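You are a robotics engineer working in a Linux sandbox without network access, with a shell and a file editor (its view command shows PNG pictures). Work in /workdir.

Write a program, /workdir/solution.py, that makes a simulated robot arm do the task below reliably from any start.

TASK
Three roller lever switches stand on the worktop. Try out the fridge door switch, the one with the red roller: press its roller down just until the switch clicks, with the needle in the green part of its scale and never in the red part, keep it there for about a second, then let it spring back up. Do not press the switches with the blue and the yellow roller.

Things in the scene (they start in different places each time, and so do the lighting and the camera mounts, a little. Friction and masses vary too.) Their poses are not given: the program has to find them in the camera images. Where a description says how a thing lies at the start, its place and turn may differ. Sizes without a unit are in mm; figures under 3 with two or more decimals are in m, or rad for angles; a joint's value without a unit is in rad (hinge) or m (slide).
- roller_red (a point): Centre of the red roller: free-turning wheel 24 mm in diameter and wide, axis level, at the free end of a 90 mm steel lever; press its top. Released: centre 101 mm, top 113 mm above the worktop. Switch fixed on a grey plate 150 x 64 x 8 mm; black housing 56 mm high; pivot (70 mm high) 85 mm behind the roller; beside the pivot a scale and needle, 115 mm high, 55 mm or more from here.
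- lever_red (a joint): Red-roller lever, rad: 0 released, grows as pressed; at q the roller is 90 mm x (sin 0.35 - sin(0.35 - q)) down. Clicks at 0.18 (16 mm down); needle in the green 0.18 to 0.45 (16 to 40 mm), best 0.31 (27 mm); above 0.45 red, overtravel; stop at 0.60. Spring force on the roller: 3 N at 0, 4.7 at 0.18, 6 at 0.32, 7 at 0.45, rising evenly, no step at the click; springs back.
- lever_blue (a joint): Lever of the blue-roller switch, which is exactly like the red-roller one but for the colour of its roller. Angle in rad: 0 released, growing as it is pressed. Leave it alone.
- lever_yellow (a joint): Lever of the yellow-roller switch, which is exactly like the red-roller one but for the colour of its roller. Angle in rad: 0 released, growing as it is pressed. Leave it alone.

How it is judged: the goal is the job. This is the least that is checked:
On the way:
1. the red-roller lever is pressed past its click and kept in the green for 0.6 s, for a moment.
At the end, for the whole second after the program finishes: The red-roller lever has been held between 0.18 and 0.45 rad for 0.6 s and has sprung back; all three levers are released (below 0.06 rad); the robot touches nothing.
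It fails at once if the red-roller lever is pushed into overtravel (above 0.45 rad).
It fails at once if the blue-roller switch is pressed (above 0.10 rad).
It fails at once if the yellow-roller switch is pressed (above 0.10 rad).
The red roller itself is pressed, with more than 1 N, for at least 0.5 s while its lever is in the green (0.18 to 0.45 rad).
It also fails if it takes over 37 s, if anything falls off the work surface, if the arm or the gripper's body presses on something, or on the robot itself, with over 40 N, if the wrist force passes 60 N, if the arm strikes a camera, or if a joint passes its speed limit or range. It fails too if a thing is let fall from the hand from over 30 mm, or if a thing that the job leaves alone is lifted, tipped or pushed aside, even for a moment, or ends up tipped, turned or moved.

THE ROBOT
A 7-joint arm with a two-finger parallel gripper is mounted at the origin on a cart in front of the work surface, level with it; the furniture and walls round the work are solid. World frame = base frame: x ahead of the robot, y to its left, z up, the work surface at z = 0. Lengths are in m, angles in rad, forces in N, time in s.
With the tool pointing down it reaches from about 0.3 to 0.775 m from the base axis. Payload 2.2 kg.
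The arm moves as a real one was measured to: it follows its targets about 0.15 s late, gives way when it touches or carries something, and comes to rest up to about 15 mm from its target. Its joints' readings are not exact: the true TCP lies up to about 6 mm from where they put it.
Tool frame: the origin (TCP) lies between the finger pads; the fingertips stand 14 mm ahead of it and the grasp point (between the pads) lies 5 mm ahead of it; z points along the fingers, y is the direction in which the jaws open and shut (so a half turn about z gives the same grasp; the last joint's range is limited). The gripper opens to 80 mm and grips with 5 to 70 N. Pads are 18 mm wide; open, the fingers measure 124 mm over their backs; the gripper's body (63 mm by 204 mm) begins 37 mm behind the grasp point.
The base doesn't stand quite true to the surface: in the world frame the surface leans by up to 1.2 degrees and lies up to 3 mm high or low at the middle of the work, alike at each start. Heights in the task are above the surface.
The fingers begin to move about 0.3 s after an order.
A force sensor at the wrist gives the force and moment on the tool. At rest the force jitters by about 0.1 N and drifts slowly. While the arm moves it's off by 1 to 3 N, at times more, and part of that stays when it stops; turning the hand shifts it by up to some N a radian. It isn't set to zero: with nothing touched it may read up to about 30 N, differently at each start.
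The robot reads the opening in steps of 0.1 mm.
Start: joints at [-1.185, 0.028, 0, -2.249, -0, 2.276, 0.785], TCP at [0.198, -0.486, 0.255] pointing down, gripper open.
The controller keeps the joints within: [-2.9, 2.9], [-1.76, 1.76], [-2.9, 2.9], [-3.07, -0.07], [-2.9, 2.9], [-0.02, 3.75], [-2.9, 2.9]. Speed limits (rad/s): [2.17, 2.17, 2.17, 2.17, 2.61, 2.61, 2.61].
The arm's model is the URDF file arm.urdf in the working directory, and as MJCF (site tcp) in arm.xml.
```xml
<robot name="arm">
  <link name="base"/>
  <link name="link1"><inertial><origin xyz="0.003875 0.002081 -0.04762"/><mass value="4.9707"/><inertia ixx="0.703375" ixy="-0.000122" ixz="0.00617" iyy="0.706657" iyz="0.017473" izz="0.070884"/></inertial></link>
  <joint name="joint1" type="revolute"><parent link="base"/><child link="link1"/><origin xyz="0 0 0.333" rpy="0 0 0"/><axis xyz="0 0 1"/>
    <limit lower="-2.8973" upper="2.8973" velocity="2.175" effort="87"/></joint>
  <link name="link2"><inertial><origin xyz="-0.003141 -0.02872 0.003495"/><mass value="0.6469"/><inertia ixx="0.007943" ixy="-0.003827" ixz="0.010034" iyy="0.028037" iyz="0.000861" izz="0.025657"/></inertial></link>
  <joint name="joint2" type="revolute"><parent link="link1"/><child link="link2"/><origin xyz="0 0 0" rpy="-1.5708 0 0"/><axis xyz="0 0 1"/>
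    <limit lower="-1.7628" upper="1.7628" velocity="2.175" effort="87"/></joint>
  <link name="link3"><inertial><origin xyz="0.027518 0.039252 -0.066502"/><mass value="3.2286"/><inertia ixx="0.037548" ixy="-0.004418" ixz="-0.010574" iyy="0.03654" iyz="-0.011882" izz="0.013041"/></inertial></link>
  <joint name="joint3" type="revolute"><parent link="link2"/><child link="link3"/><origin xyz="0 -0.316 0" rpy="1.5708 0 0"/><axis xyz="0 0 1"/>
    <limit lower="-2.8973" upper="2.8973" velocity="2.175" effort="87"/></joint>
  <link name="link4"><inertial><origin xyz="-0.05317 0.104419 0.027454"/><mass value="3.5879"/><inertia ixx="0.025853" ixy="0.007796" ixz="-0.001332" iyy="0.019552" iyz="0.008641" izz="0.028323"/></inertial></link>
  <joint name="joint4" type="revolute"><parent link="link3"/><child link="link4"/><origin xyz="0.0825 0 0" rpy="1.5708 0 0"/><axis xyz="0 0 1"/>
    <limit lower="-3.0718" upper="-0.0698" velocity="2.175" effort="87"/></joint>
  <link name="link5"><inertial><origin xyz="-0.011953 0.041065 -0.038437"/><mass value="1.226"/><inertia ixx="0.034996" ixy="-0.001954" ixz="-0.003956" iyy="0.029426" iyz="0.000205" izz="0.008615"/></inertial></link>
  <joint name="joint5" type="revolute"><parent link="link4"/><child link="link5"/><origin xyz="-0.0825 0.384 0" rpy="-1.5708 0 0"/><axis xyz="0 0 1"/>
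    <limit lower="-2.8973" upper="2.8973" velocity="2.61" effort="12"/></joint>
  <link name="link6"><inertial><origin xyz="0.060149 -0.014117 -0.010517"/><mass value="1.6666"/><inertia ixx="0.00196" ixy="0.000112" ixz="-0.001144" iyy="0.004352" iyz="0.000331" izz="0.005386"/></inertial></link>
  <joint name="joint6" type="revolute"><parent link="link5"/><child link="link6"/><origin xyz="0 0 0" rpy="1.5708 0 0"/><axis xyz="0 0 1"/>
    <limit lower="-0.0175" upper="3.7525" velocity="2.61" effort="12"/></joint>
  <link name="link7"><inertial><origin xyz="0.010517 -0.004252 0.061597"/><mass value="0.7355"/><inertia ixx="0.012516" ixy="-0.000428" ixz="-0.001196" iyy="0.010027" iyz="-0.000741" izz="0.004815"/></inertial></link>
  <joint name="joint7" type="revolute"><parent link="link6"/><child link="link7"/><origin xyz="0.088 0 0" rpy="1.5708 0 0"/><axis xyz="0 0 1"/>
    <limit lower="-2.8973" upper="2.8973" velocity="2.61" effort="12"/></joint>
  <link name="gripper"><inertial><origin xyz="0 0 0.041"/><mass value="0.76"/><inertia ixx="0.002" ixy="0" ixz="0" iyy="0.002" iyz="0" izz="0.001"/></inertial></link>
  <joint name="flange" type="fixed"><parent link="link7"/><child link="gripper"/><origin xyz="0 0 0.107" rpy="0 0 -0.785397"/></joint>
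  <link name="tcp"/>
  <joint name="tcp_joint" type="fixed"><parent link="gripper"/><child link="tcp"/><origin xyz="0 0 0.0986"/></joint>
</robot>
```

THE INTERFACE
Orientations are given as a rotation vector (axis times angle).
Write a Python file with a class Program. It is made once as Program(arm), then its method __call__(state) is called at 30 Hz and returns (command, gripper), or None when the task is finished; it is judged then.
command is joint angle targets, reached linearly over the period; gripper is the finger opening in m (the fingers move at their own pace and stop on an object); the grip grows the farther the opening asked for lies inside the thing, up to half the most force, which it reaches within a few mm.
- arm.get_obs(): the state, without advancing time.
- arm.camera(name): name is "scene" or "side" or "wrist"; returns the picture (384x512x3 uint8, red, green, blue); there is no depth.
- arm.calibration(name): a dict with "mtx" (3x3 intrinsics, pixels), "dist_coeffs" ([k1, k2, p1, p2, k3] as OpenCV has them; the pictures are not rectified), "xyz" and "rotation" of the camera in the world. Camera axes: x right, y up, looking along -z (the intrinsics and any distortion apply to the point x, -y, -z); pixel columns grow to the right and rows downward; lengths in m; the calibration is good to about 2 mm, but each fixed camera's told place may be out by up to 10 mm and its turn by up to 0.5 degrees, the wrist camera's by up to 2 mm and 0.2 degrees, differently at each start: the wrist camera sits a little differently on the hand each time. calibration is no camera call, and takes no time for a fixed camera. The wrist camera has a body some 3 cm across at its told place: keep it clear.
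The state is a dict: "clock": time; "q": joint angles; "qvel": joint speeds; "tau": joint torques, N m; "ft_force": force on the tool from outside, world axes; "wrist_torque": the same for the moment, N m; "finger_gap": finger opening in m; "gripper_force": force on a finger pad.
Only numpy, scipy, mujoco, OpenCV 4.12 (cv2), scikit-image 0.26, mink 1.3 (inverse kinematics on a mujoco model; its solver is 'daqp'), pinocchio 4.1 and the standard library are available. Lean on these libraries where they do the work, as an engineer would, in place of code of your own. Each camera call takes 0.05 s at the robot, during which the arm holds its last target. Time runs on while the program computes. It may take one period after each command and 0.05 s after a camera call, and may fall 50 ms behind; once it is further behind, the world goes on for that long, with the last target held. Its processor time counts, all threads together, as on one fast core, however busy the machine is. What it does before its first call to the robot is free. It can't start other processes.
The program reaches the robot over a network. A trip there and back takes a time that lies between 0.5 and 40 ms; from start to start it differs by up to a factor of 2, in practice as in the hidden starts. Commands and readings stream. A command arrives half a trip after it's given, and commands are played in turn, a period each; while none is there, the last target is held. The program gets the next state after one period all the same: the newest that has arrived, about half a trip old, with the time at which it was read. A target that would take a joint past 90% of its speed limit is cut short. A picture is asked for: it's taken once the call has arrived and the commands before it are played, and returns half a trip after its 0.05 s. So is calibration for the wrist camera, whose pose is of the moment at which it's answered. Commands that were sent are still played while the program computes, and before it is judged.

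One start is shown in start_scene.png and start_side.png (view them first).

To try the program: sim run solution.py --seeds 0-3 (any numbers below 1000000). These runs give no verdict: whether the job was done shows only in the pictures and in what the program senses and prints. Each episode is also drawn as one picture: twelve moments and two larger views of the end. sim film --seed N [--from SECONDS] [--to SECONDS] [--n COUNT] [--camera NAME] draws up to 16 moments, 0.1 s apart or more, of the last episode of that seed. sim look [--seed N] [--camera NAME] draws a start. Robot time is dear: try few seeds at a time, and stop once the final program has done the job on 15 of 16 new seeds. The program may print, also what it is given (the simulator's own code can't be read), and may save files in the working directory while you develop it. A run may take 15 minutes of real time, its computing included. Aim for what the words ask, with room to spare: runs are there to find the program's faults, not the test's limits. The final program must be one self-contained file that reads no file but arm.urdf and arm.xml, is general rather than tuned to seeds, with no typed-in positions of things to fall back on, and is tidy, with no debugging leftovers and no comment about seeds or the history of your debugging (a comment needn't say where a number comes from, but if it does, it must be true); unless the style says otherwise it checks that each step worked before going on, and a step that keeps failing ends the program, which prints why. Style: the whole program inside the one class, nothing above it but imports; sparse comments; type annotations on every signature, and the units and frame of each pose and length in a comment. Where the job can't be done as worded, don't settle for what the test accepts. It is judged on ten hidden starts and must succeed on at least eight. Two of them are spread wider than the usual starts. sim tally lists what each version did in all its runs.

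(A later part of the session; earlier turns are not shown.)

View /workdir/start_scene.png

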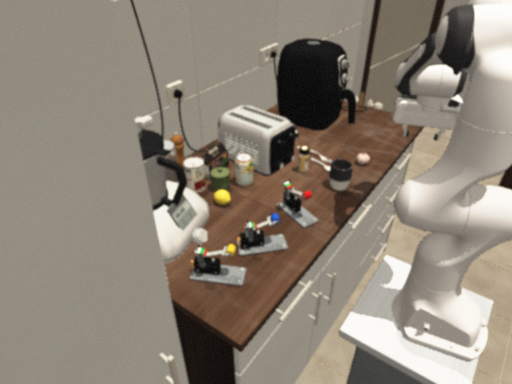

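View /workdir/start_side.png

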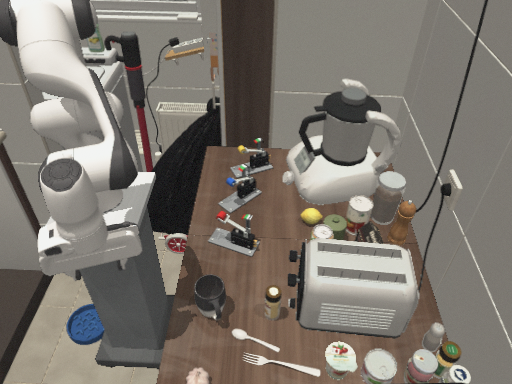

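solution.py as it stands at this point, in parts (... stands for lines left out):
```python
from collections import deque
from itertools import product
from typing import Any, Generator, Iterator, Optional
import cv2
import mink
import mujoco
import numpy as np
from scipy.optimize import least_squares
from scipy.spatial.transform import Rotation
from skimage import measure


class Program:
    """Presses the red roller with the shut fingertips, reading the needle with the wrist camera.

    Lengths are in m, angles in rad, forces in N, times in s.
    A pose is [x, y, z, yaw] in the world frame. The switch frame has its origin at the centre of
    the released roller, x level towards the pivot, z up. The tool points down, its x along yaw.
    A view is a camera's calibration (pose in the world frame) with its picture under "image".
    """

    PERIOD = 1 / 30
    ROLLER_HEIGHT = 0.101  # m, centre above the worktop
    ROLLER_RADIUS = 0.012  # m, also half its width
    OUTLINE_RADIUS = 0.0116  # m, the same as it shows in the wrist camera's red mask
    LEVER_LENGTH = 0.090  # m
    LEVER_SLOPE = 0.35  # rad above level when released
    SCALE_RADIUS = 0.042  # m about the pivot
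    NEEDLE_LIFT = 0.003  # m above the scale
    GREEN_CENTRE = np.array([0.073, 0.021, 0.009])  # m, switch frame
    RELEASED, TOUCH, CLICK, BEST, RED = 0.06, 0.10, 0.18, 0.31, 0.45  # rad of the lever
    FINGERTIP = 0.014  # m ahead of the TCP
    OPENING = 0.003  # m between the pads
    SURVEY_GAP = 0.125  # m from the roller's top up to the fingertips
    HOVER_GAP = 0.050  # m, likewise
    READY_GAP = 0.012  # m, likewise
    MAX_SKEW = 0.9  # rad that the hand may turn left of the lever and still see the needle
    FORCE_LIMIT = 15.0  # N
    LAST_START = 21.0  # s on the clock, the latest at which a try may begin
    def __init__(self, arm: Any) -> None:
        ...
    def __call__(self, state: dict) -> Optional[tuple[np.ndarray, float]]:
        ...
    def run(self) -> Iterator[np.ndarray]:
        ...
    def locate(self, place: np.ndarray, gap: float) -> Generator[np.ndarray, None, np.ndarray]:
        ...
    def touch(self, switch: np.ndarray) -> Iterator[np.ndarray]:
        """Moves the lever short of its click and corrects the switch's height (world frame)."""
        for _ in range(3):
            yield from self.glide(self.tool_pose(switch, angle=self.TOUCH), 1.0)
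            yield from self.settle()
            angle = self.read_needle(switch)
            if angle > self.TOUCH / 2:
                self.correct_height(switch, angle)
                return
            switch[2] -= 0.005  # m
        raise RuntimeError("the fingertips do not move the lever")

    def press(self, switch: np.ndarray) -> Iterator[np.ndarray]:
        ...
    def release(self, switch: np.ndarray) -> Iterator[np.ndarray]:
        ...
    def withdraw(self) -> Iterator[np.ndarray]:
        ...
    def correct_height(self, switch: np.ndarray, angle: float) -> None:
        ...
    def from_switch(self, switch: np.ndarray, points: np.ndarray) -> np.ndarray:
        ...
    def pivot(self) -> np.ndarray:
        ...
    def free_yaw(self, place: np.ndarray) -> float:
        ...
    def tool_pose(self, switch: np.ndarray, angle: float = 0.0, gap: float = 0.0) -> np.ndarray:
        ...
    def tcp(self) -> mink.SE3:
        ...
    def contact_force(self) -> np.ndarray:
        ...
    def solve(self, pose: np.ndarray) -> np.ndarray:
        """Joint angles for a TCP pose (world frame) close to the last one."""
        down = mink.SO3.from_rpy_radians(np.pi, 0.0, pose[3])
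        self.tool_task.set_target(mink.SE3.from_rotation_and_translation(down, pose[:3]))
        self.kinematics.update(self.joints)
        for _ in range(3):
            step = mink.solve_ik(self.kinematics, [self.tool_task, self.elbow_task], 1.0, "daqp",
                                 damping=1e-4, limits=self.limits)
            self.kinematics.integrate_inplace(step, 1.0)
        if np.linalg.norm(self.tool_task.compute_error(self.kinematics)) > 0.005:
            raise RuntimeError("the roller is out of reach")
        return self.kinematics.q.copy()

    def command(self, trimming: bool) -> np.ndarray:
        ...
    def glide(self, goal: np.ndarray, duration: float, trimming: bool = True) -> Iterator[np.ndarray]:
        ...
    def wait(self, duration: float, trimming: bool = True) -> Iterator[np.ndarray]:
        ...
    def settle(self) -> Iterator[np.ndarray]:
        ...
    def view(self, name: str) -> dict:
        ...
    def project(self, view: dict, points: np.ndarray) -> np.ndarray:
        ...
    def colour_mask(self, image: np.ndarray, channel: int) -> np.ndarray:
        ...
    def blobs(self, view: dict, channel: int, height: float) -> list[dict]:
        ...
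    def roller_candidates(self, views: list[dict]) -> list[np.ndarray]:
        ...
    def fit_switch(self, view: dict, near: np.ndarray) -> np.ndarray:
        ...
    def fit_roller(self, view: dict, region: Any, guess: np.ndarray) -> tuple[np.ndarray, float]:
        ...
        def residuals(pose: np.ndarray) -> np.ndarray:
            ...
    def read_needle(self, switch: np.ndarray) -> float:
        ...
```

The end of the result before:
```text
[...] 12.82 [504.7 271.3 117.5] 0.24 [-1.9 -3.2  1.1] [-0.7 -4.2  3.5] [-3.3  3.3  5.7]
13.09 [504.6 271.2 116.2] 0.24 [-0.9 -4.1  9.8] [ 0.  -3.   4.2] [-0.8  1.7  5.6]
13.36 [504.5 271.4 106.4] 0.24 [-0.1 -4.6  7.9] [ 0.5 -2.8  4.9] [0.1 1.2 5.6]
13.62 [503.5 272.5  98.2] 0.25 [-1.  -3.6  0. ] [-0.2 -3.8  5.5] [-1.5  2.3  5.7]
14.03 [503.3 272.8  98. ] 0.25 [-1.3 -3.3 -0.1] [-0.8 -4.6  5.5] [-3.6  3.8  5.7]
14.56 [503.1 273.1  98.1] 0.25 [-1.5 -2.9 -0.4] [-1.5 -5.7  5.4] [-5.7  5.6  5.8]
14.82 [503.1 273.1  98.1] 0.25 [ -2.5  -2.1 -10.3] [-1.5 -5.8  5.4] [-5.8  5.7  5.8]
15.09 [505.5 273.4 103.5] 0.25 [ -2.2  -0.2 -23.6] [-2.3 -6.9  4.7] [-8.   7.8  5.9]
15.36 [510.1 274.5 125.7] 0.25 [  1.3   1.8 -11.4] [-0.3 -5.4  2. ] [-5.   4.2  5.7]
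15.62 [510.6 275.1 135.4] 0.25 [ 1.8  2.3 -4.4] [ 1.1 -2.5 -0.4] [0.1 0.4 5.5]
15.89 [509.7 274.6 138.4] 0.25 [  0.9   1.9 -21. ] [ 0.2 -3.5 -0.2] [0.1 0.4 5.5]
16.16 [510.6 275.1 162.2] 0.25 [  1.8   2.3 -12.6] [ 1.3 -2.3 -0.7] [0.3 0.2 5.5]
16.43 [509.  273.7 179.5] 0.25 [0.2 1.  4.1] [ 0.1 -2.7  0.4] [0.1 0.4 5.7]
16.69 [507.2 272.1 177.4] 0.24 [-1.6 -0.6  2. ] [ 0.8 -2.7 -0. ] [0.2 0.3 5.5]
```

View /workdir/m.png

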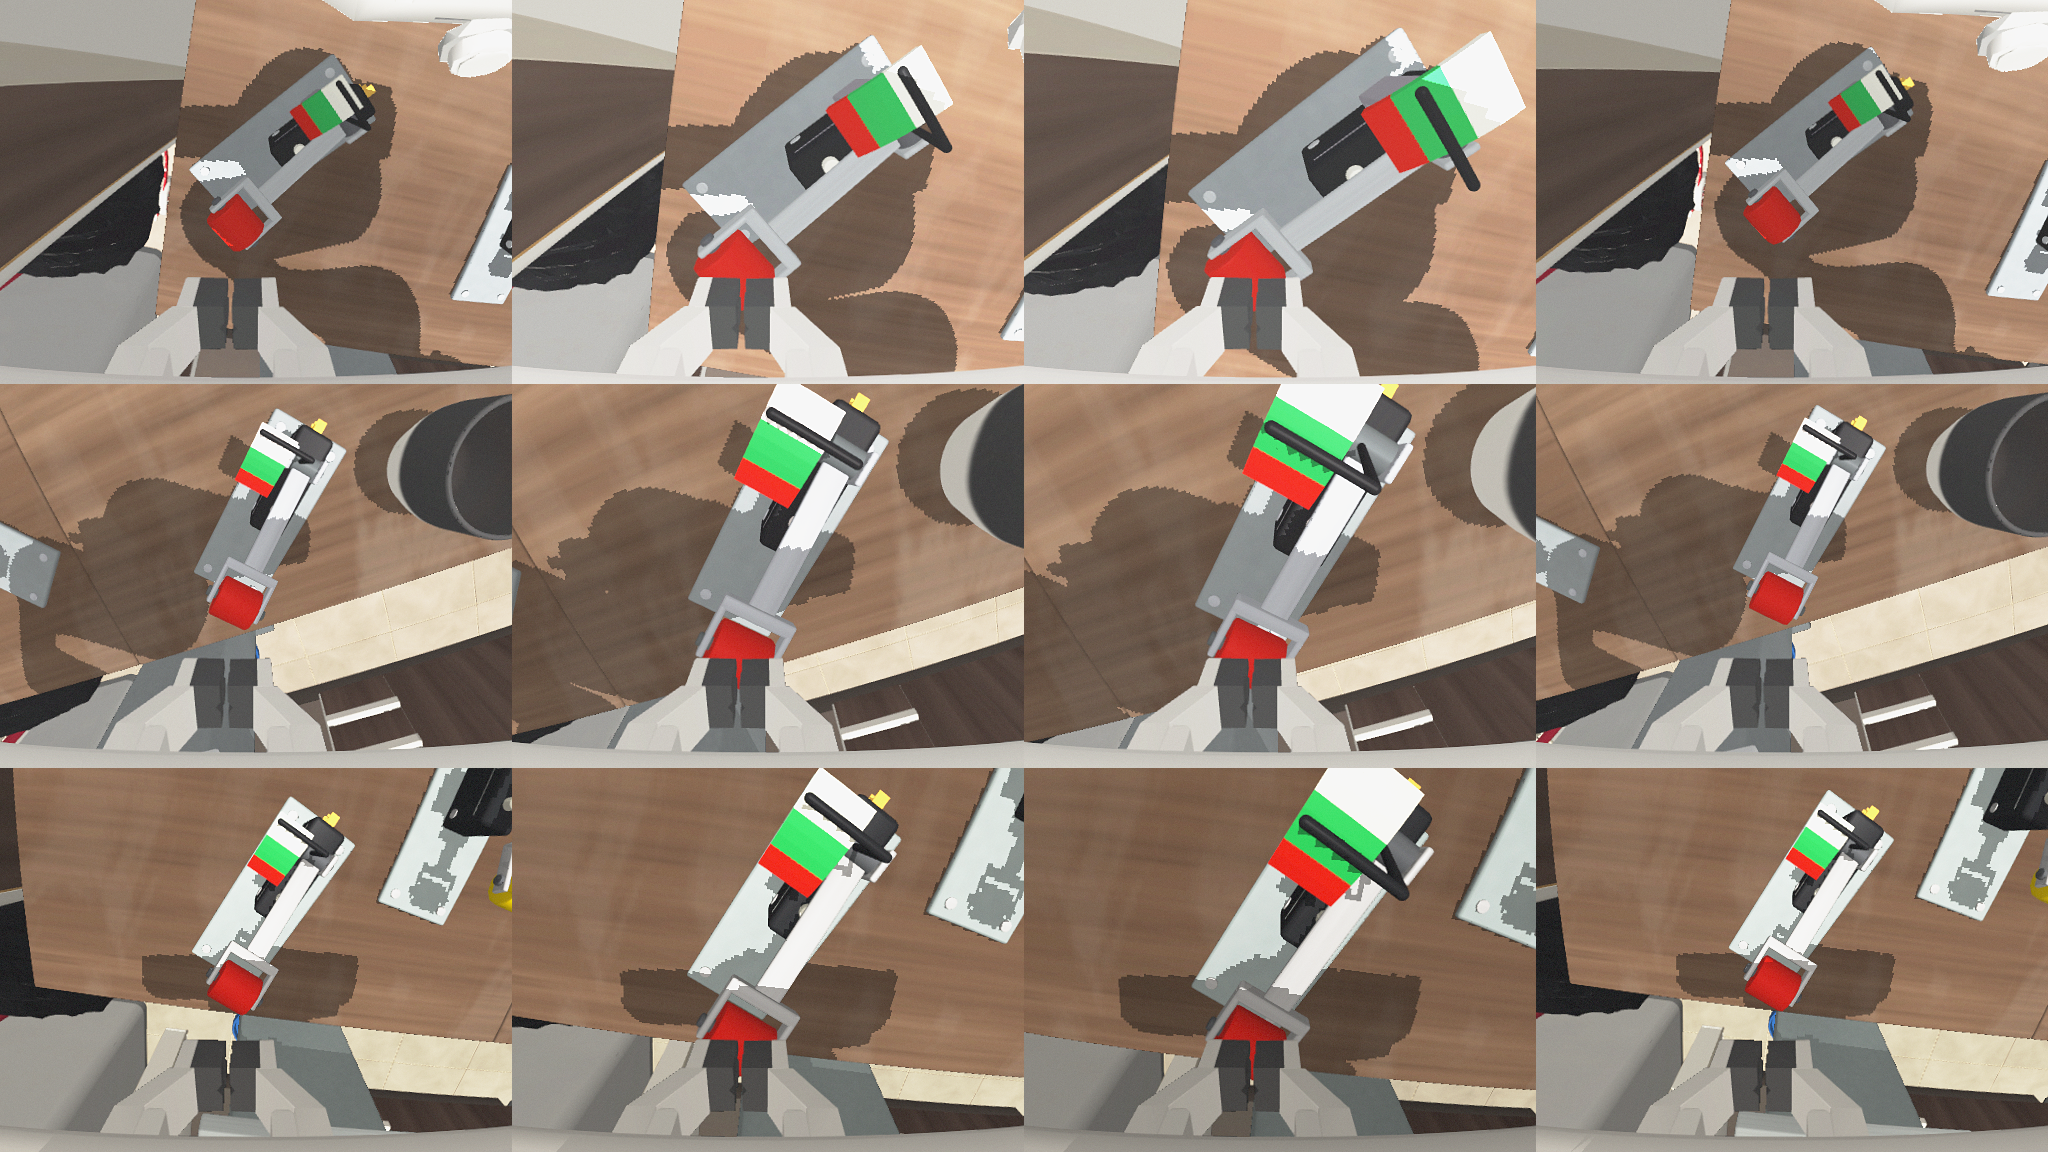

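```bash
cd /workdir; python - <<'E'
s=open('solution.py').read()
def rep(a,b):
    global s
    assert s.count(a)==1,a
    s=s.replace(a,b)
rep('''angle=self.TOUCH), 1.0)
            yield from self.settle()
''','''angle=self.TOUCH), 1.0)
            yield from self.wait(0.7)
''')
rep('"the roller is out of reach"','"the pose is out of reach"')
rep("The tool points down, its x along yaw.","In a TCP pose the tool points down, x along yaw.")
open('solution.py','w').write(s)
E
cat solution.py; cat solution.py wrap.txt > dev.py; cat >> dev.py <<'E'
    n=0
    def fit_switch(s,v,near):
        r=Base.fit_switch(s,v,near); s.n+=1
        if s.n==2: r[2]+=0.024
        if s.n==4: r[2]-=0.008
        return r
E
sim run dev.py --seeds 14
```

```text
from collections import deque
from itertools import product
from typing import Any, Generator, Iterator, Optional

import cv2
import mink
import mujoco
import numpy as np
from scipy.optimize import least_squares
from scipy.spatial.transform import Rotation
from skimage import measure


class Program:
    """Presses the red roller with the shut fingertips, reading the needle with the wrist camera.

    Lengths are in m, angles in rad, forces in N, times in s.
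    A pose is [x, y, z, yaw] in the world frame. The switch frame has its origin at the centre of
    the released roller, x level towards the pivot, z up. In a TCP pose the tool points down, x along yaw.
    A view is a camera's calibration (pose in the world frame) with its picture under "image".
    """

    PERIOD = 1 / 30
    ROLLER_HEIGHT = 0.101  # m, centre above the worktop
    ROLLER_RADIUS = 0.012  # m, also half its width
    OUTLINE_RADIUS = 0.0116  # m, the same as it shows in the wrist camera's red mask
    LEVER_LENGTH = 0.090  # m
    LEVER_SLOPE = 0.35  # rad above level when released
    SCALE_RADIUS = 0.042  # m about the pivot
    NEEDLE_LIFT = 0.003  # m above the scale
    GREEN_CENTRE = np.array([0.073, 0.021, 0.009])  # m, switch frame
    RELEASED, TOUCH, CLICK, BEST, RED = 0.06, 0.10, 0.18, 0.31, 0.45  # rad of the lever
    FINGERTIP = 0.014  # m ahead of the TCP
    OPENING = 0.003  # m between the pads
    SURVEY_GAP = 0.125  # m from the roller's top up to the fingertips
    HOVER_GAP = 0.050  # m, likewise
    READY_GAP = 0.012  # m, likewise
    MAX_SKEW = 0.9  # rad that the hand may turn left of the lever and still see the needle
    FORCE_LIMIT = 15.0  # N
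    LAST_START = 21.0  # s on the clock, the latest at which a try may begin

    def __init__(self, arm: Any) -> None:
        self.arm = arm
        model = mujoco.MjModel.from_xml_path("arm.xml")
        self.kinematics = mink.Configuration(model)
        self.limits = [mink.ConfigurationLimit(model)]
        self.tool_task = mink.FrameTask("tcp", "site", position_cost=1.0, orientation_cost=1.0)
        self.elbow_task = mink.PostureTask(model, cost=[0, 0, 0.05, 0, 0, 0, 0])
        self.elbow_task.set_target(np.zeros(7))
        self.state: dict = {}
        self.pose = np.zeros(4)  # wanted TCP pose, world frame
        self.joints = np.zeros(7)  # rad, wanted joint angles
        self.trim = np.zeros(7)  # rad, added to the targets against friction and sag
        self.history: deque = deque(maxlen=8)  # wanted joint angles over the arm's lag
        self.forces: deque = deque(maxlen=5)  # N, world frame
        self.tare = np.zeros(3)  # N, world frame
        self.guarded = True
        self.roller_axis = np.zeros(3)  # unit vector, world frame, once the switch is found
        self.steps = self.run()

    def __call__(self, state: dict) -> Optional[tuple[np.ndarray, float]]:
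        self.state = state
        self.forces.append(state["ft_force"])
        command = next(self.steps, None)
        return None if command is None else (command, self.OPENING)

    # The job

    def run(self) -> Iterator[np.ndarray]:
        self.joints = np.array(self.state["q"])
        self.tare = np.array(self.state["ft_force"])
        tcp = self.tcp()
        self.pose = np.append(tcp.translation(), tcp.rotation().compute_yaw_radians())
        places: list[np.ndarray] = []  # m, world frame
        for attempt in range(3):
            try:
                places = places or self.roller_candidates([self.view("scene"), self.view("side")])
                if not places:
                    raise RuntimeError("the fixed cameras see no red roller")
                # A place goes to the back of the queue until the wrist camera confirms it.
                places.append(places.pop(0))
                switch = yield from self.locate(places[-1], self.SURVEY_GAP + 0.025 * attempt)
                places = [switch[:3].copy()]
                yield from self.touch(switch)
                yield from self.press(switch)
                yield from self.release(switch)
                return
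            except RuntimeError as error:
                print(f"Try {attempt + 1} failed: {error}.")
            yield from self.withdraw()
            if self.state["clock"] > self.LAST_START:
                break
        print("Giving up: the red switch could not be tried out.")

    def locate(self, place: np.ndarray, gap: float) -> Generator[np.ndarray, None, np.ndarray]:
        """Looks from gap (m) over a place (m, world frame), goes down to just above the roller
        and returns the switch's pose (world frame)."""
        switch = np.array([place[0], place[1], self.ROLLER_HEIGHT, self.free_yaw(place)])
        survey = self.tool_pose(switch, gap=gap)
        survey[0] -= 0.02  # m, world x: short of the roller, for the place is only rough
        distance = np.linalg.norm(survey[:3] - self.pose[:3])  # m
        yield from self.glide(survey, 1.2 + distance / 0.3, trimming=False)
        yield from self.wait(0.5, trimming=False)
        switch = self.fit_switch(self.view("wrist"), switch[:3])
        switch[2] = self.ROLLER_HEIGHT
        yield from self.glide(self.tool_pose(switch, gap=self.HOVER_GAP), 1.5, trimming=False)
        yield from self.wait(0.3, trimming=False)
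        yield from self.settle()
        switch = self.fit_switch(self.view("wrist"), switch[:3])
        yield from self.glide(self.tool_pose(switch, gap=self.READY_GAP), 1.3)
        yield from self.settle()
        self.tare = np.mean(self.forces, axis=0)
        self.roller_axis = np.array([-np.sin(switch[3]), np.cos(switch[3]), 0.0])
        return switch

    def touch(self, switch: np.ndarray) -> Iterator[np.ndarray]:
        """Moves the lever short of its click and corrects the switch's height (world frame)."""
        for _ in range(3):
            yield from self.glide(self.tool_pose(switch, angle=self.TOUCH), 1.0)
            yield from self.wait(0.7)
            angle = self.read_needle(switch)
            if angle > self.TOUCH / 2:
                self.correct_height(switch, angle)
                return
            switch[2] -= 0.005  # m
        raise RuntimeError("the fingertips do not move the lever")

    def press(self, switch: np.ndarray) -> Iterator[np.ndarray]:
        """Brings the needle to mid green and keeps it there; switch is a world-frame pose."""
        yield from self.glide(self.tool_pose(switch, angle=self.BEST), 0.8)
        for _ in range(3):
            angles = []
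            for _ in range(3):
                yield from self.wait(0.2)
                angles.append(self.read_needle(switch))
                if angles[-1] > self.RED - 0.04:
                    raise RuntimeError("the needle is close to the red")
            if min(angles) > self.CLICK + 0.04:
                print(f"Held in the green at {min(angles):.2f} to {max(angles):.2f} rad, "
                      f"pressing with {self.contact_force()[2]:.1f} N.")
                return
            if angles[-1] < self.RELEASED:
                raise RuntimeError("the roller has slipped from under the fingertips")
            self.correct_height(switch, angles[-1])
            yield from self.glide(self.tool_pose(switch, angle=self.BEST), 0.5)
        raise RuntimeError("the needle does not stay in the green")

    def release(self, switch: np.ndarray) -> Iterator[np.ndarray]:
        """Lets the lever up and checks that it has sprung back; switch is a world-frame pose."""
        yield from self.glide(self.tool_pose(switch, gap=self.READY_GAP), 1.0)
        yield from self.glide(self.tool_pose(switch, gap=self.HOVER_GAP), 0.8)
        yield from self.wait(0.5)
        angle = self.read_needle(switch)
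        if angle > self.RELEASED:
            raise RuntimeError(f"the lever has not sprung back (needle at {angle:.2f} rad)")
        print("The lever has sprung back.")

    def withdraw(self) -> Iterator[np.ndarray]:
        """Rises clear of the switches after a failed step."""
        clear = self.pose.copy()  # world frame
        clear[2] = max(clear[2], self.ROLLER_HEIGHT + self.SURVEY_GAP)
        self.guarded = False
        self.trim = np.zeros(7)
        yield from self.glide(clear, 1.5, trimming=False)
        yield from self.wait(0.3, trimming=False)
        self.guarded = True

    def correct_height(self, switch: np.ndarray, angle: float) -> None:
        """Shifts the switch (world frame) so that the TCP's height agrees with the lever angle."""
        switch[2] += self.tcp().translation()[2] - self.tool_pose(switch, angle=angle)[2]

    # Geometry

    def from_switch(self, switch: np.ndarray, points: np.ndarray) -> np.ndarray:
        """Takes points (m) from the switch frame to the world frame."""
        return switch[:3] + Rotation.from_euler("z", switch[3]).apply(points)

    def pivot(self) -> np.ndarray:
        """The lever's pivot (m, switch frame)."""
        return self.LEVER_LENGTH * np.array([np.cos(self.LEVER_SLOPE), 0, -np.sin(self.LEVER_SLOPE)])

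    def free_yaw(self, place: np.ndarray) -> float:
        """The hand's yaw over a place (m, world frame) that swings neither its long body nor its
        camera into the things behind and beside the switches: between straight ahead and radial."""
        return float(np.arctan2(place[1], place[0]) / 2)

    def tool_pose(self, switch: np.ndarray, angle: float = 0.0, gap: float = 0.0) -> np.ndarray:
        """TCP pose (world frame) with the fingertips gap (m) over the roller at a lever angle."""
        slope = self.LEVER_SLOPE - angle
        point = self.pivot() + self.LEVER_LENGTH * np.array([-np.cos(slope), 0, np.sin(slope)])
        point[2] += self.ROLLER_RADIUS + self.FINGERTIP + gap
        yaw = np.clip(self.free_yaw(switch[:3]), switch[3], switch[3] + self.MAX_SKEW)
        return np.append(self.from_switch(switch, point), yaw)

    # Motion

    def tcp(self) -> mink.SE3:
        """The tool frame in the world frame (m), by the joint readings."""
        self.kinematics.update(self.state["q"])
        return self.kinematics.get_transform_frame_to_world("tcp", "site")

    def contact_force(self) -> np.ndarray:
        """Smoothed force on the tool since the tare (N, world frame)."""
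        return np.mean(self.forces, axis=0) - self.tare

    def solve(self, pose: np.ndarray) -> np.ndarray:
        """Joint angles for a TCP pose (world frame) close to the last one."""
        down = mink.SO3.from_rpy_radians(np.pi, 0.0, pose[3])
        self.tool_task.set_target(mink.SE3.from_rotation_and_translation(down, pose[:3]))
        self.kinematics.update(self.joints)
        for _ in range(3):
            step = mink.solve_ik(self.kinematics, [self.tool_task, self.elbow_task], 1.0, "daqp",
                                 damping=1e-4, limits=self.limits)
            self.kinematics.integrate_inplace(step, 1.0)
        if np.linalg.norm(self.tool_task.compute_error(self.kinematics)) > 0.005:
            raise RuntimeError("the pose is out of reach")
        return self.kinematics.q.copy()

    def command(self, trimming: bool) -> np.ndarray:
        """The next joint targets; trimming integrates the error left after the arm's lag."""
        force = self.contact_force()
        if self.guarded and np.linalg.norm(force) > self.FORCE_LIMIT:
            raise RuntimeError("the tool meets more force than the switch can give")
        self.history.append(self.joints)
        if trimming:
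            error = self.history[0] - self.state["q"]
            if force[2] > 2.0:
                # Friction holds the fingertips along the roller's axis: trimming would load it.
                axis = self.tcp().rotation().inverse().apply(self.roller_axis)  # tool frame
                jacobian = self.kinematics.get_frame_jacobian("tcp", "site")
                error -= np.linalg.pinv(jacobian)[:, :3] @ axis * (axis @ jacobian[:3] @ error)
            self.trim = np.clip(self.trim + 2.5 * self.PERIOD * error, -0.04, 0.04)
        return self.joints + self.trim

    def glide(self, goal: np.ndarray, duration: float, trimming: bool = True) -> Iterator[np.ndarray]:
        """Moves the TCP in a straight line, with minimum jerk, to a pose (world frame)."""
        start = self.pose
        for u in np.linspace(0, 1, round(duration / self.PERIOD) + 1)[1:]:
            pose = start + u**3 * (10 - 15 * u + 6 * u**2) * (goal - start)
            self.joints, self.pose = self.solve(pose), pose
            yield self.command(trimming)

    def wait(self, duration: float, trimming: bool = True) -> Iterator[np.ndarray]:
        for _ in range(round(duration / self.PERIOD)):
            yield self.command(trimming)

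    def settle(self) -> Iterator[np.ndarray]:
        """Waits until the TCP rests at its wanted place."""
        yield from self.wait(0.4)
        for _ in range(10):
            miss = np.linalg.norm(self.tcp().translation() - self.pose[:3])  # m
            if miss < 0.0015 and np.abs(self.state["qvel"]).max() < 0.02:
                return
            yield from self.wait(0.1)
        if miss > 0.005:
            raise RuntimeError(f"the arm rests {miss * 1000:.0f} mm from its target")

    # Vision

    def view(self, name: str) -> dict:
        return {"image": self.arm.camera(name), **self.arm.calibration(name)}

    def project(self, view: dict, points: np.ndarray) -> np.ndarray:
        """Pixels (column, row) of points (m, world frame)."""
        local = Rotation.from_rotvec(view["rotation"]).inv().apply(points - view["xyz"]) * [1, -1, -1]
        pixels, _ = cv2.projectPoints(local.reshape(-1, 3), np.zeros(3), np.zeros(3),
                                      view["mtx"], view["dist_coeffs"])
        return pixels.reshape(-1, 2)

    def colour_mask(self, image: np.ndarray, channel: int) -> np.ndarray:
        """Pixels that are strongly red (channel 0) or green (channel 1)."""
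        rest = np.maximum(image[..., channel - 1], image[..., channel + 1])
        return (image[..., channel] > 50) & (image[..., channel] > (2.2, 1.2)[channel] * rest)

    def blobs(self, view: dict, channel: int, height: float) -> list[dict]:
        """Colour patches, each with its place (m, world frame) and area (m^2) if at that height."""
        found = []
        for region in measure.regionprops(measure.label(self.colour_mask(view["image"], channel))):
            if region.area < 3:
                continue
            pixel = np.array([[region.centroid[::-1]]])
            x, y = cv2.undistortPoints(pixel, view["mtx"], view["dist_coeffs"]).ravel()
            ray = Rotation.from_rotvec(view["rotation"]).apply([x, -y, -1.0])
            if ray[2] < -0.1:
                depth = (height - view["xyz"][2]) / ray[2]  # m along the camera's axis
                found.append({"place": view["xyz"] + depth * ray, "region": region,
                              "area": region.area * (depth / view["mtx"][0, 0]) ** 2})
        return found

    def roller_candidates(self, views: list[dict]) -> list[np.ndarray]:
        """Likely places of the red roller (m, world frame) from the two fixed views, best first."""
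        face = (2 * self.ROLLER_RADIUS) ** 2  # m^2
        seen, beside_scale = [], []
        for view in views:
            reds = [blob for blob in self.blobs(view, 0, self.ROLLER_HEIGHT)
                    if 0.3 < blob["area"] / face < 2.0 and blob["place"][0] > 0
                    and 0.3 < np.linalg.norm(blob["place"][:2]) < 0.775]
            greens = [blob for blob in self.blobs(view, 1, self.ROLLER_HEIGHT + self.GREEN_CENTRE[2])
                      if blob["area"] < face]
            seen.append(reds)
            beside_scale += [red for red in reds if any(
                0.06 < np.linalg.norm(red["place"] - green["place"]) < 0.095 for green in greens)]
        # Only a thing at the roller's height lands on the same place from both cameras.
        agreed = [(a["area"] + b["area"], (a["place"] + b["place"]) / 2) for a, b in product(*seen)
                  if np.linalg.norm(a["place"] - b["place"]) < 0.06]
        ranked = agreed or [(blob["area"], blob["place"]) for blob in beside_scale]
        return [ranked[i][1] for i in np.argsort([-area for area, _ in ranked])]

    def fit_switch(self, view: dict, near: np.ndarray) -> np.ndarray:
        """The switch's pose from a wrist view, given the roller's rough place (m, world frame)."""
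        face = (2 * self.ROLLER_RADIUS) ** 2  # m^2
        reds = [blob for blob in self.blobs(view, 0, near[2])
                if 0.6 < blob["area"] / face < 1.9 and np.linalg.norm(blob["place"] - near) < 0.05]
        if not reds:
            raise RuntimeError("the wrist camera sees no red roller")
        roller = reds[np.argmin([np.linalg.norm(blob["place"] - near) for blob in reds])]
        poses, misses = [], []
        for green in self.blobs(view, 1, near[2] + self.GREEN_CENTRE[2]):
            offset = green["place"] - roller["place"]  # m, world frame
            mismatch = abs(np.linalg.norm(offset) - np.linalg.norm(self.GREEN_CENTRE))
            if green["area"] < 0.15 * face or mismatch > 0.015:
                continue
            yaw = np.arctan2(offset[1], offset[0]) - np.arctan2(*self.GREEN_CENTRE[1::-1])
            pose, error = self.fit_roller(view, roller["region"], np.append(roller["place"], yaw))
            if error < 1.5 and abs(pose[2] - self.ROLLER_HEIGHT) < 0.03 and abs(pose[3] - yaw) < 0.25:
                poses.append(pose)
                misses.append(error + 5 * abs(pose[3] - yaw))
        if not poses:
            raise RuntimeError("the red patch is not a roller with a scale behind it")
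        return poses[np.argmin(misses)]

    def fit_roller(self, view: dict, region: Any, guess: np.ndarray) -> tuple[np.ndarray, float]:
        """Fits a cylinder to a patch's outline: switch pose (world frame), rms error (pixels)."""
        turn = np.linspace(0, 2 * np.pi, 36, endpoint=False)
        circle = np.column_stack([np.cos(turn), np.sin(turn)])
        rims = self.OUTLINE_RADIUS * np.vstack(  # m, switch frame
            [np.insert(circle, 1, side, axis=1) for side in (-1, 1)])
        extent = (region.coords[:, ::-1] @ circle.T).max(axis=0) + 0.5

        def residuals(pose: np.ndarray) -> np.ndarray:
            return (self.project(view, self.from_switch(pose, rims)) @ circle.T).max(axis=0) - extent

        fit = least_squares(residuals, guess, loss="soft_l1", x_scale=[1e-3, 1e-3, 1e-3, 0.05],
                            max_nfev=20)
        return fit.x, float(np.sqrt(np.mean(fit.fun**2)))

    def read_needle(self, switch: np.ndarray) -> float:
        """The lever's angle, read against the edge of the scale's red band (switch: world frame)."""
        view = self.view("wrist")
        angles = np.arange(-0.25, 0.75, 0.005)
        across = self.GREEN_CENTRE[1] + np.arange(-0.016, 0.016, 0.001)  # m, y in the switch frame
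        a, y = np.meshgrid(angles, across, indexing="ij")
        arc = self.pivot() + np.column_stack(  # m, switch frame
            [-self.SCALE_RADIUS * np.sin(a.ravel()), y.ravel(), self.SCALE_RADIUS * np.cos(a.ravel())])
        pixels = self.project(view, self.from_switch(switch, arc)).reshape(*a.shape, 2)
        unrolled = cv2.remap(view["image"], pixels.astype(np.float32), None, cv2.INTER_LINEAR,
                             borderMode=cv2.BORDER_REPLICATE)
        columns = np.flatnonzero(self.colour_mask(unrolled, 0).sum(axis=0) > 10)
        if len(columns) < 8:
            raise RuntimeError("the scale is not in view")
        profile = np.median(unrolled[:, columns[2:-2]], axis=1)
        angles += self.RED - angles[np.argmax(self.colour_mask(profile, 0))]
        on_scale = (angles > -0.08) & (angles < self.RED + 0.1)
        angles, brightness = angles[on_scale], profile[on_scale].max(axis=1)
        darkest, usual = brightness.min(), np.median(brightness)
        if darkest > 0.6 * usual:
            raise RuntimeError("the needle cannot be made out")
        seen = np.median(angles[brightness < darkest + 0.3 * (usual - darkest)])
        # The needle stands off the scale, so a slanting view shifts it.
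        eye = Rotation.from_euler("z", -switch[3]).apply(view["xyz"] - switch[:3]) - self.pivot()
        along, _, above = Rotation.from_euler("y", seen).apply(eye)  # m, from the pivot
        slant = along / (above - self.SCALE_RADIUS)
        return float(seen - slant * self.NEEDLE_LIFT / self.SCALE_RADIUS)
seed 14: ran (17.13 s)
  peaks (forces smoothed over 0.04 s; joint_speed as a share of its limit): {'wrist_N': 5.01, 'joint_speed': 0.33}
  printed:
    cand [[0.573, -0.078, 0.101]]
    3.7 fit [ 0.5795 -0.0836  0.101   0.0938] [ 0.5792 -0.0839  0.0995  0.055 ] 0.33
    6.4 fit [ 0.5788 -0.0827  0.101   0.0932] [ 0.5793 -0.0833  0.102   0.078 ] 0.34
    9.9 needle 0.093 zsw 0.1260 implied 0.1253 err [ 0.7  0.3 -0.1] [-0.2 -0.1  0.2]
    11.1 needle 0.124 zsw 0.1253 implied 0.1108 err [-0.   0.3  2.1] [0.1 2.3 3.2]
    11.4 needle 0.126 zsw 0.1253 implied 0.1111 err [-0.   0.3  2.2] [-0.1  2.4  3.1]
    11.7 needle 0.131 zsw 0.1253 implied 0.1109 err [-0.2  0.3  1.6] [-0.   2.1  3.2]
    12.6 needle 0.244 zsw 0.1109 implied 0.1041 err [-0.8  0.4 -0.8] [0.2 0.9 4.2]
    12.9 needle 0.235 zsw 0.1109 implied 0.1036 err [-0.2  0.4 -0.5] [0.  2.  4.8]
    13.2 needle 0.234 zsw 0.1109 implied 0.1038 err [ 0.1  0.4 -0.3] [-0.1  2.1  4.7]
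    Held in the green at 0.23 to 0.24 rad, pressing with 4.7 N.
    15.7 needle 0.028 zsw 0.1109 implied 0.1659 err [-1.5 -0.   2.7] [ 0.1 -0.1  0. ]
    The lever has sprung back.
    log 1799217777.366
seed 14 drawn, picture: /workdir/pics/film_16_14.png
1 run
```

```bash
cd /workdir; python - <<'E'
s=open('solution.py').read()
def rep(a,b):
    global s
    assert s.count(a)==1,a
    s=s.replace(a,b)
rep('''        self.tare = np.mean(self.forces, axis=0)
''','''        angle = self.read_needle(switch)
        if abs(angle) > self.RELEASED:
            raise RuntimeError(f"the needle reads {angle:.2f} rad before the roller is touched")
        self.tare = np.mean(self.forces, axis=0)
''')
rep("self.CLICK + 0.04","self.CLICK + 0.07")
rep('''    A pose is [x, y, z, yaw] in the world frame. The switch frame has its origin at the centre of
    the released roller, x level towards the pivot, z up. In a TCP pose the tool points down, x along yaw.
''','''    A pose is [x, y, z, yaw] in the world frame; in a TCP pose the tool points down, x along yaw.
    The switch frame has its origin at the released roller's centre, x level towards the pivot, z up.
''')
rep("# m, the same as it shows in the wrist camera's red mask","# m, the roller's radius as it shows in the wrist camera's red mask")
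rep("        slant = along /","        slant = along /")
rep('''.apply(view["xyz"] - switch[:3]) - self.pivot()
        along, _, above = Rotation.from_euler("y", seen).apply(eye)  # m, from the pivot
''','''.apply(view["xyz"] - switch[:3])  # m, switch frame
        along, _, above = Rotation.from_euler("y", seen).apply(eye - self.pivot())  # m, needle's axes
''')
open('solution.py','w').write(s)
E
cat solution.py wrap.txt > dev.py; cat >> dev.py <<'E'
    n=0
    def fit_switch(s,v,near):
        r=Base.fit_switch(s,v,near); s.n+=1
        if s.n==2: r[2]+=0.024
        if s.n==4: r[2]+=0.008
        return r
E
sim run dev.py --seeds 14
```

```text
seed 14: ran (26.2 s)
  peaks (forces smoothed over 0.04 s; joint_speed as a share of its limit): {'wrist_N': 5.39, 'joint_speed': 0.33}
  printed:
    cand [[0.573, -0.078, 0.101]]
    3.7 fit [ 0.5795 -0.0836  0.101   0.0938] [ 0.5792 -0.0839  0.0995  0.055 ] 0.33
    6.4 fit [ 0.5788 -0.0827  0.101   0.0932] [ 0.5793 -0.0833  0.102   0.078 ] 0.34
    8.2 needle 0.078 zsw 0.1260 implied 0.1449 err [ 1.1 -0.3  0.2] [ 0.5  0.2 -0.1]
    Try 1 failed: the needle reads 0.08 rad before the roller is touched.
    12.1 fit [ 0.5794 -0.0846  0.101   0.0921] [ 0.579  -0.0849  0.0995  0.065 ] 0.24
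    14.8 fit [ 0.5788 -0.0827  0.101   0.0915] [ 0.5795 -0.0833  0.102   0.0838] 0.36
    16.8 needle 0.031 zsw 0.1100 implied 0.1247 err [ 1.4 -0.4  0. ] [ 0.5 -0.1  0. ]
    18.7 needle 0.040 zsw 0.1100 implied 0.1058 err [0.5 0.7 1. ] [0.  0.7 2.5]
    20.5 needle 0.079 zsw 0.1050 implied 0.1034 err [-1.   0.6  0.2] [-0.1 -0.4  3.2]
    21.6 needle 0.291 zsw 0.1034 implied 0.1017 err [2.4 0.9 0. ] [0.3 0.  4.9]
    22.0 needle 0.291 zsw 0.1034 implied 0.1017 err [2.4 0.9 0. ] [0.4 0.3 5.3]
    22.3 needle 0.289 zsw 0.1034 implied 0.1016 err [2.4 1.  0. ] [0.3 0.3 5.3]
    Held in the green at 0.29 to 0.29 rad, pressing with 5.3 N.
    24.8 needle 0.005 zsw 0.1034 implied 0.1564 err [-2.4  0.   2.6] [-0.2  0.2 -0.3]
    The lever has sprung back.
    log 1799217896.598
seed 14 drawn, picture: /workdir/pics/film_17_14.png
1 run
```

```bash
cd /workdir; sim run solution.py --seeds 100-107
```

```text
seed 100: ran (17.27 s)
  peaks (forces smoothed over 0.04 s; joint_speed as a share of its limit): {'wrist_N': 7.34, 'joint_speed': 0.45}
  printed:
    Held in the green at 0.31 to 0.31 rad, pressing with 5.6 N.
    The lever has sprung back.
seed 101: ran (16.76 s)
  peaks (forces smoothed over 0.04 s; joint_speed as a share of its limit): {'wrist_N': 7.05, 'joint_speed': 0.39}
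  printed:
    Held in the green at 0.31 to 0.31 rad, pressing with 5.4 N.
    The lever has sprung back.
seed 102: ran (16.64 s)
  peaks (forces smoothed over 0.04 s; joint_speed as a share of its limit): {'wrist_N': 5.52, 'joint_speed': 0.32}
  printed:
    Held in the green at 0.30 to 0.30 rad, pressing with 5.4 N.
    The lever has sprung back.
seed 103: ran (15.49 s)
  peaks (forces smoothed over 0.04 s; joint_speed as a share of its limit): {'wrist_N': 5.5, 'joint_speed': 0.25}
  printed:
    Held in the green at 0.30 to 0.30 rad, pressing with 5.6 N.
    The lever has sprung back.
seed 104: ran (16.07 s)
  peaks (forces smoothed over 0.04 s; joint_speed as a share of its limit): {'wrist_N': 6.7, 'joint_speed': 0.46}
  printed:
    Held in the green at 0.30 to 0.30 rad, pressing with 5.2 N.
    The lever has sprung back.
seed 105: ran (14.76 s)
  peaks (forces smoothed over 0.04 s; joint_speed as a share of its limit): {'wrist_N': 6.42, 'joint_speed': 0.26}
  printed:
    Held in the green at 0.30 to 0.30 rad, pressing with 5.7 N.
    The lever has sprung back.
seed 106: ran (22.52 s)
  peaks (forces smoothed over 0.04 s; joint_speed as a share of its limit): {'wrist_N': 0.71, 'joint_speed': 0.24}
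  printed:
    Try 1 failed: the wrist camera sees no red roller.
    Try 2 failed: the wrist camera sees no red roller.
    Try 3 failed: the wrist camera sees no red roller.
    Giving up: the red switch could not be tried out.
seed 107: ran (15.42 s)
  peaks (forces smoothed over 0.04 s; joint_speed as a share of its limit): {'wrist_N': 5.49, 'joint_speed': 0.33}
  printed:
    Held in the green at 0.30 to 0.30 rad, pressing with 5.5 N.
    The lever has sprung back.
seed 100 drawn, picture: /workdir/pics/film_25_100.png
seed 101 drawn, picture: /workdir/pics/film_25_101.png
seed 102 drawn, picture: /workdir/pics/film_25_102.png
seed 103 drawn, picture: /workdir/pics/film_25_103.png
seed 104 drawn, picture: /workdir/pics/film_25_104.png
seed 105 drawn, picture: /workdir/pics/film_25_105.png
seed 106 drawn, picture: /workdir/pics/film_25_106.png
seed 107 drawn, picture: /workdir/pics/film_25_107.png
8 run
```

View /workdir/pics/film_25_106.png

```bash
cd /workdir; cat solution.py > probe.py; cat >> probe.py <<'E'
import pickle,time
Base=Program
class Program(Base):
    def __call__(s,st):
        V=[s.view('scene'),s.view('side')]
        t=f'{time.time():.3f}';pickle.dump(V,open(f'd/f_{t}.pkl','wb'));print(t,np.round(s.roller_candidates(V),3).tolist())
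        for v in V:
            print([(b['place'][:2].round(3).tolist(),round(b['area']/576e-6,2),np.median(v['image'][tuple(b['region'].coords.T)],0).tolist()) for b in s.blobs(v,0,.101) if b['area']>120e-6])
E
sim run probe.py --seeds 106
```

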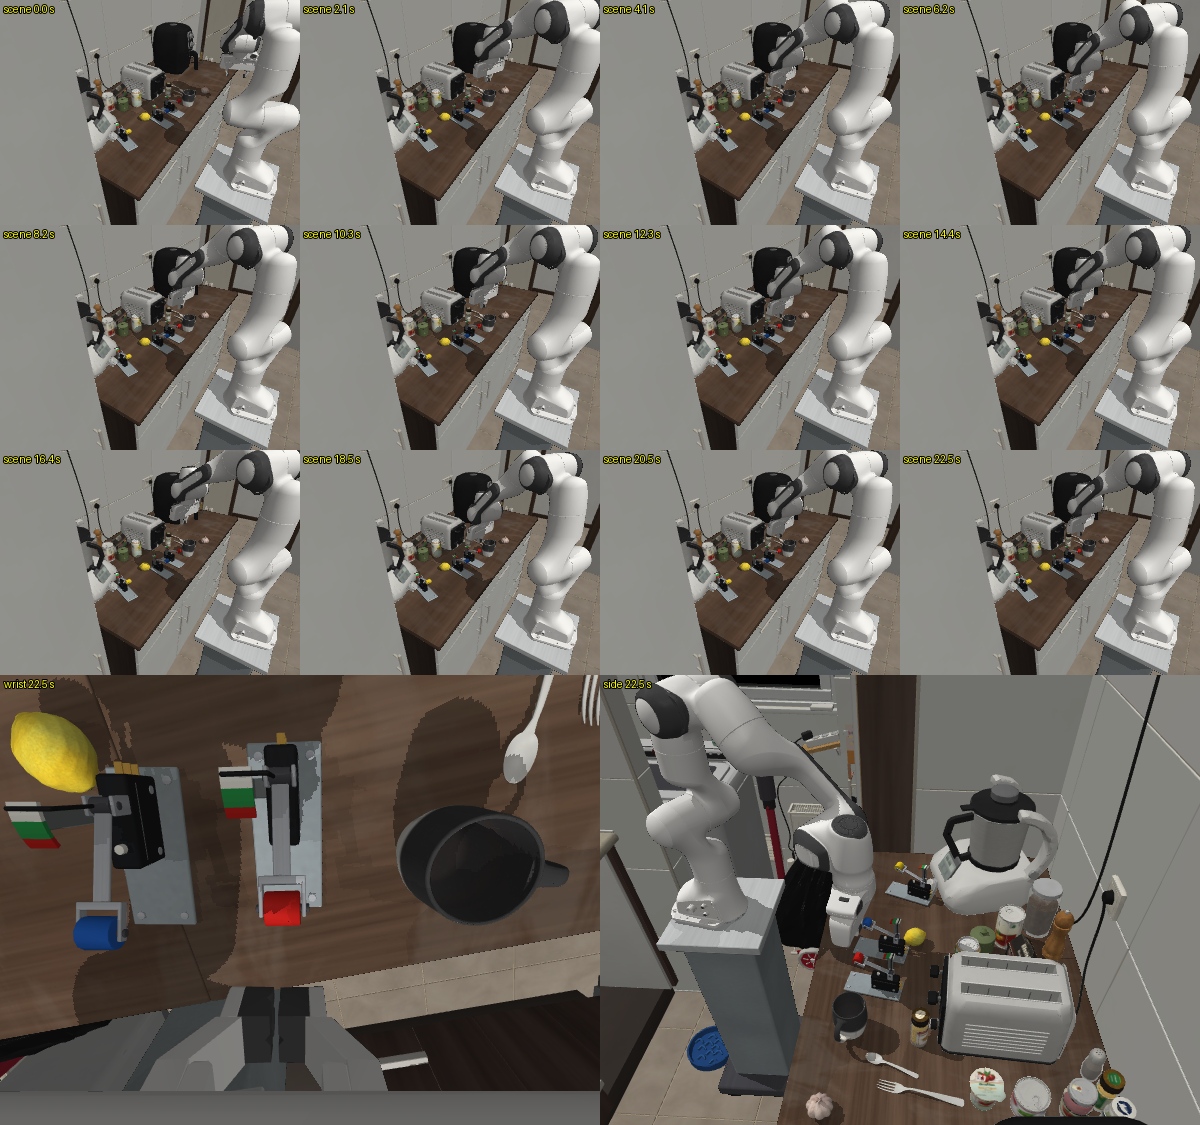

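```text
seed 106: ran (1.48 s)
  peaks (forces smoothed over 0.04 s; joint_speed as a share of its limit): {'wrist_N': 0.09, 'joint_speed': 0.0}
  printed:
    1799218213.009 [[0.454, -0.278, 0.101]]
    [([0.457, -0.281], np.float64(0.97), [100.0, 23.0, 21.0]), ([0.759, -0.003], np.float64(0.76), [111.0, 33.0, 27.0]), ([0.534, -0.142], np.float64(0.21), [150.0, 50.0, 41.0]), ([0.61, 0.111], np.float64(0.22), [184.5, 58.0, 45.0])]
    [([-0.062, 0.736], np.float64(1.59), [111.0, 38.0, 42.0]), ([0.841, -0.181], np.float64(0.29), [90.0, 35.0, 33.0]), ([0.814, -0.197], np.float64(0.24), [93.0, 36.0, 34.0]), ([0.451, -0.275], np.float64(0.79), [130.5, 42.0, 39.0]), ([0.337, -0.309], np.float64(0.21), [117.0, 46.0, 49.0])]
1 run
```

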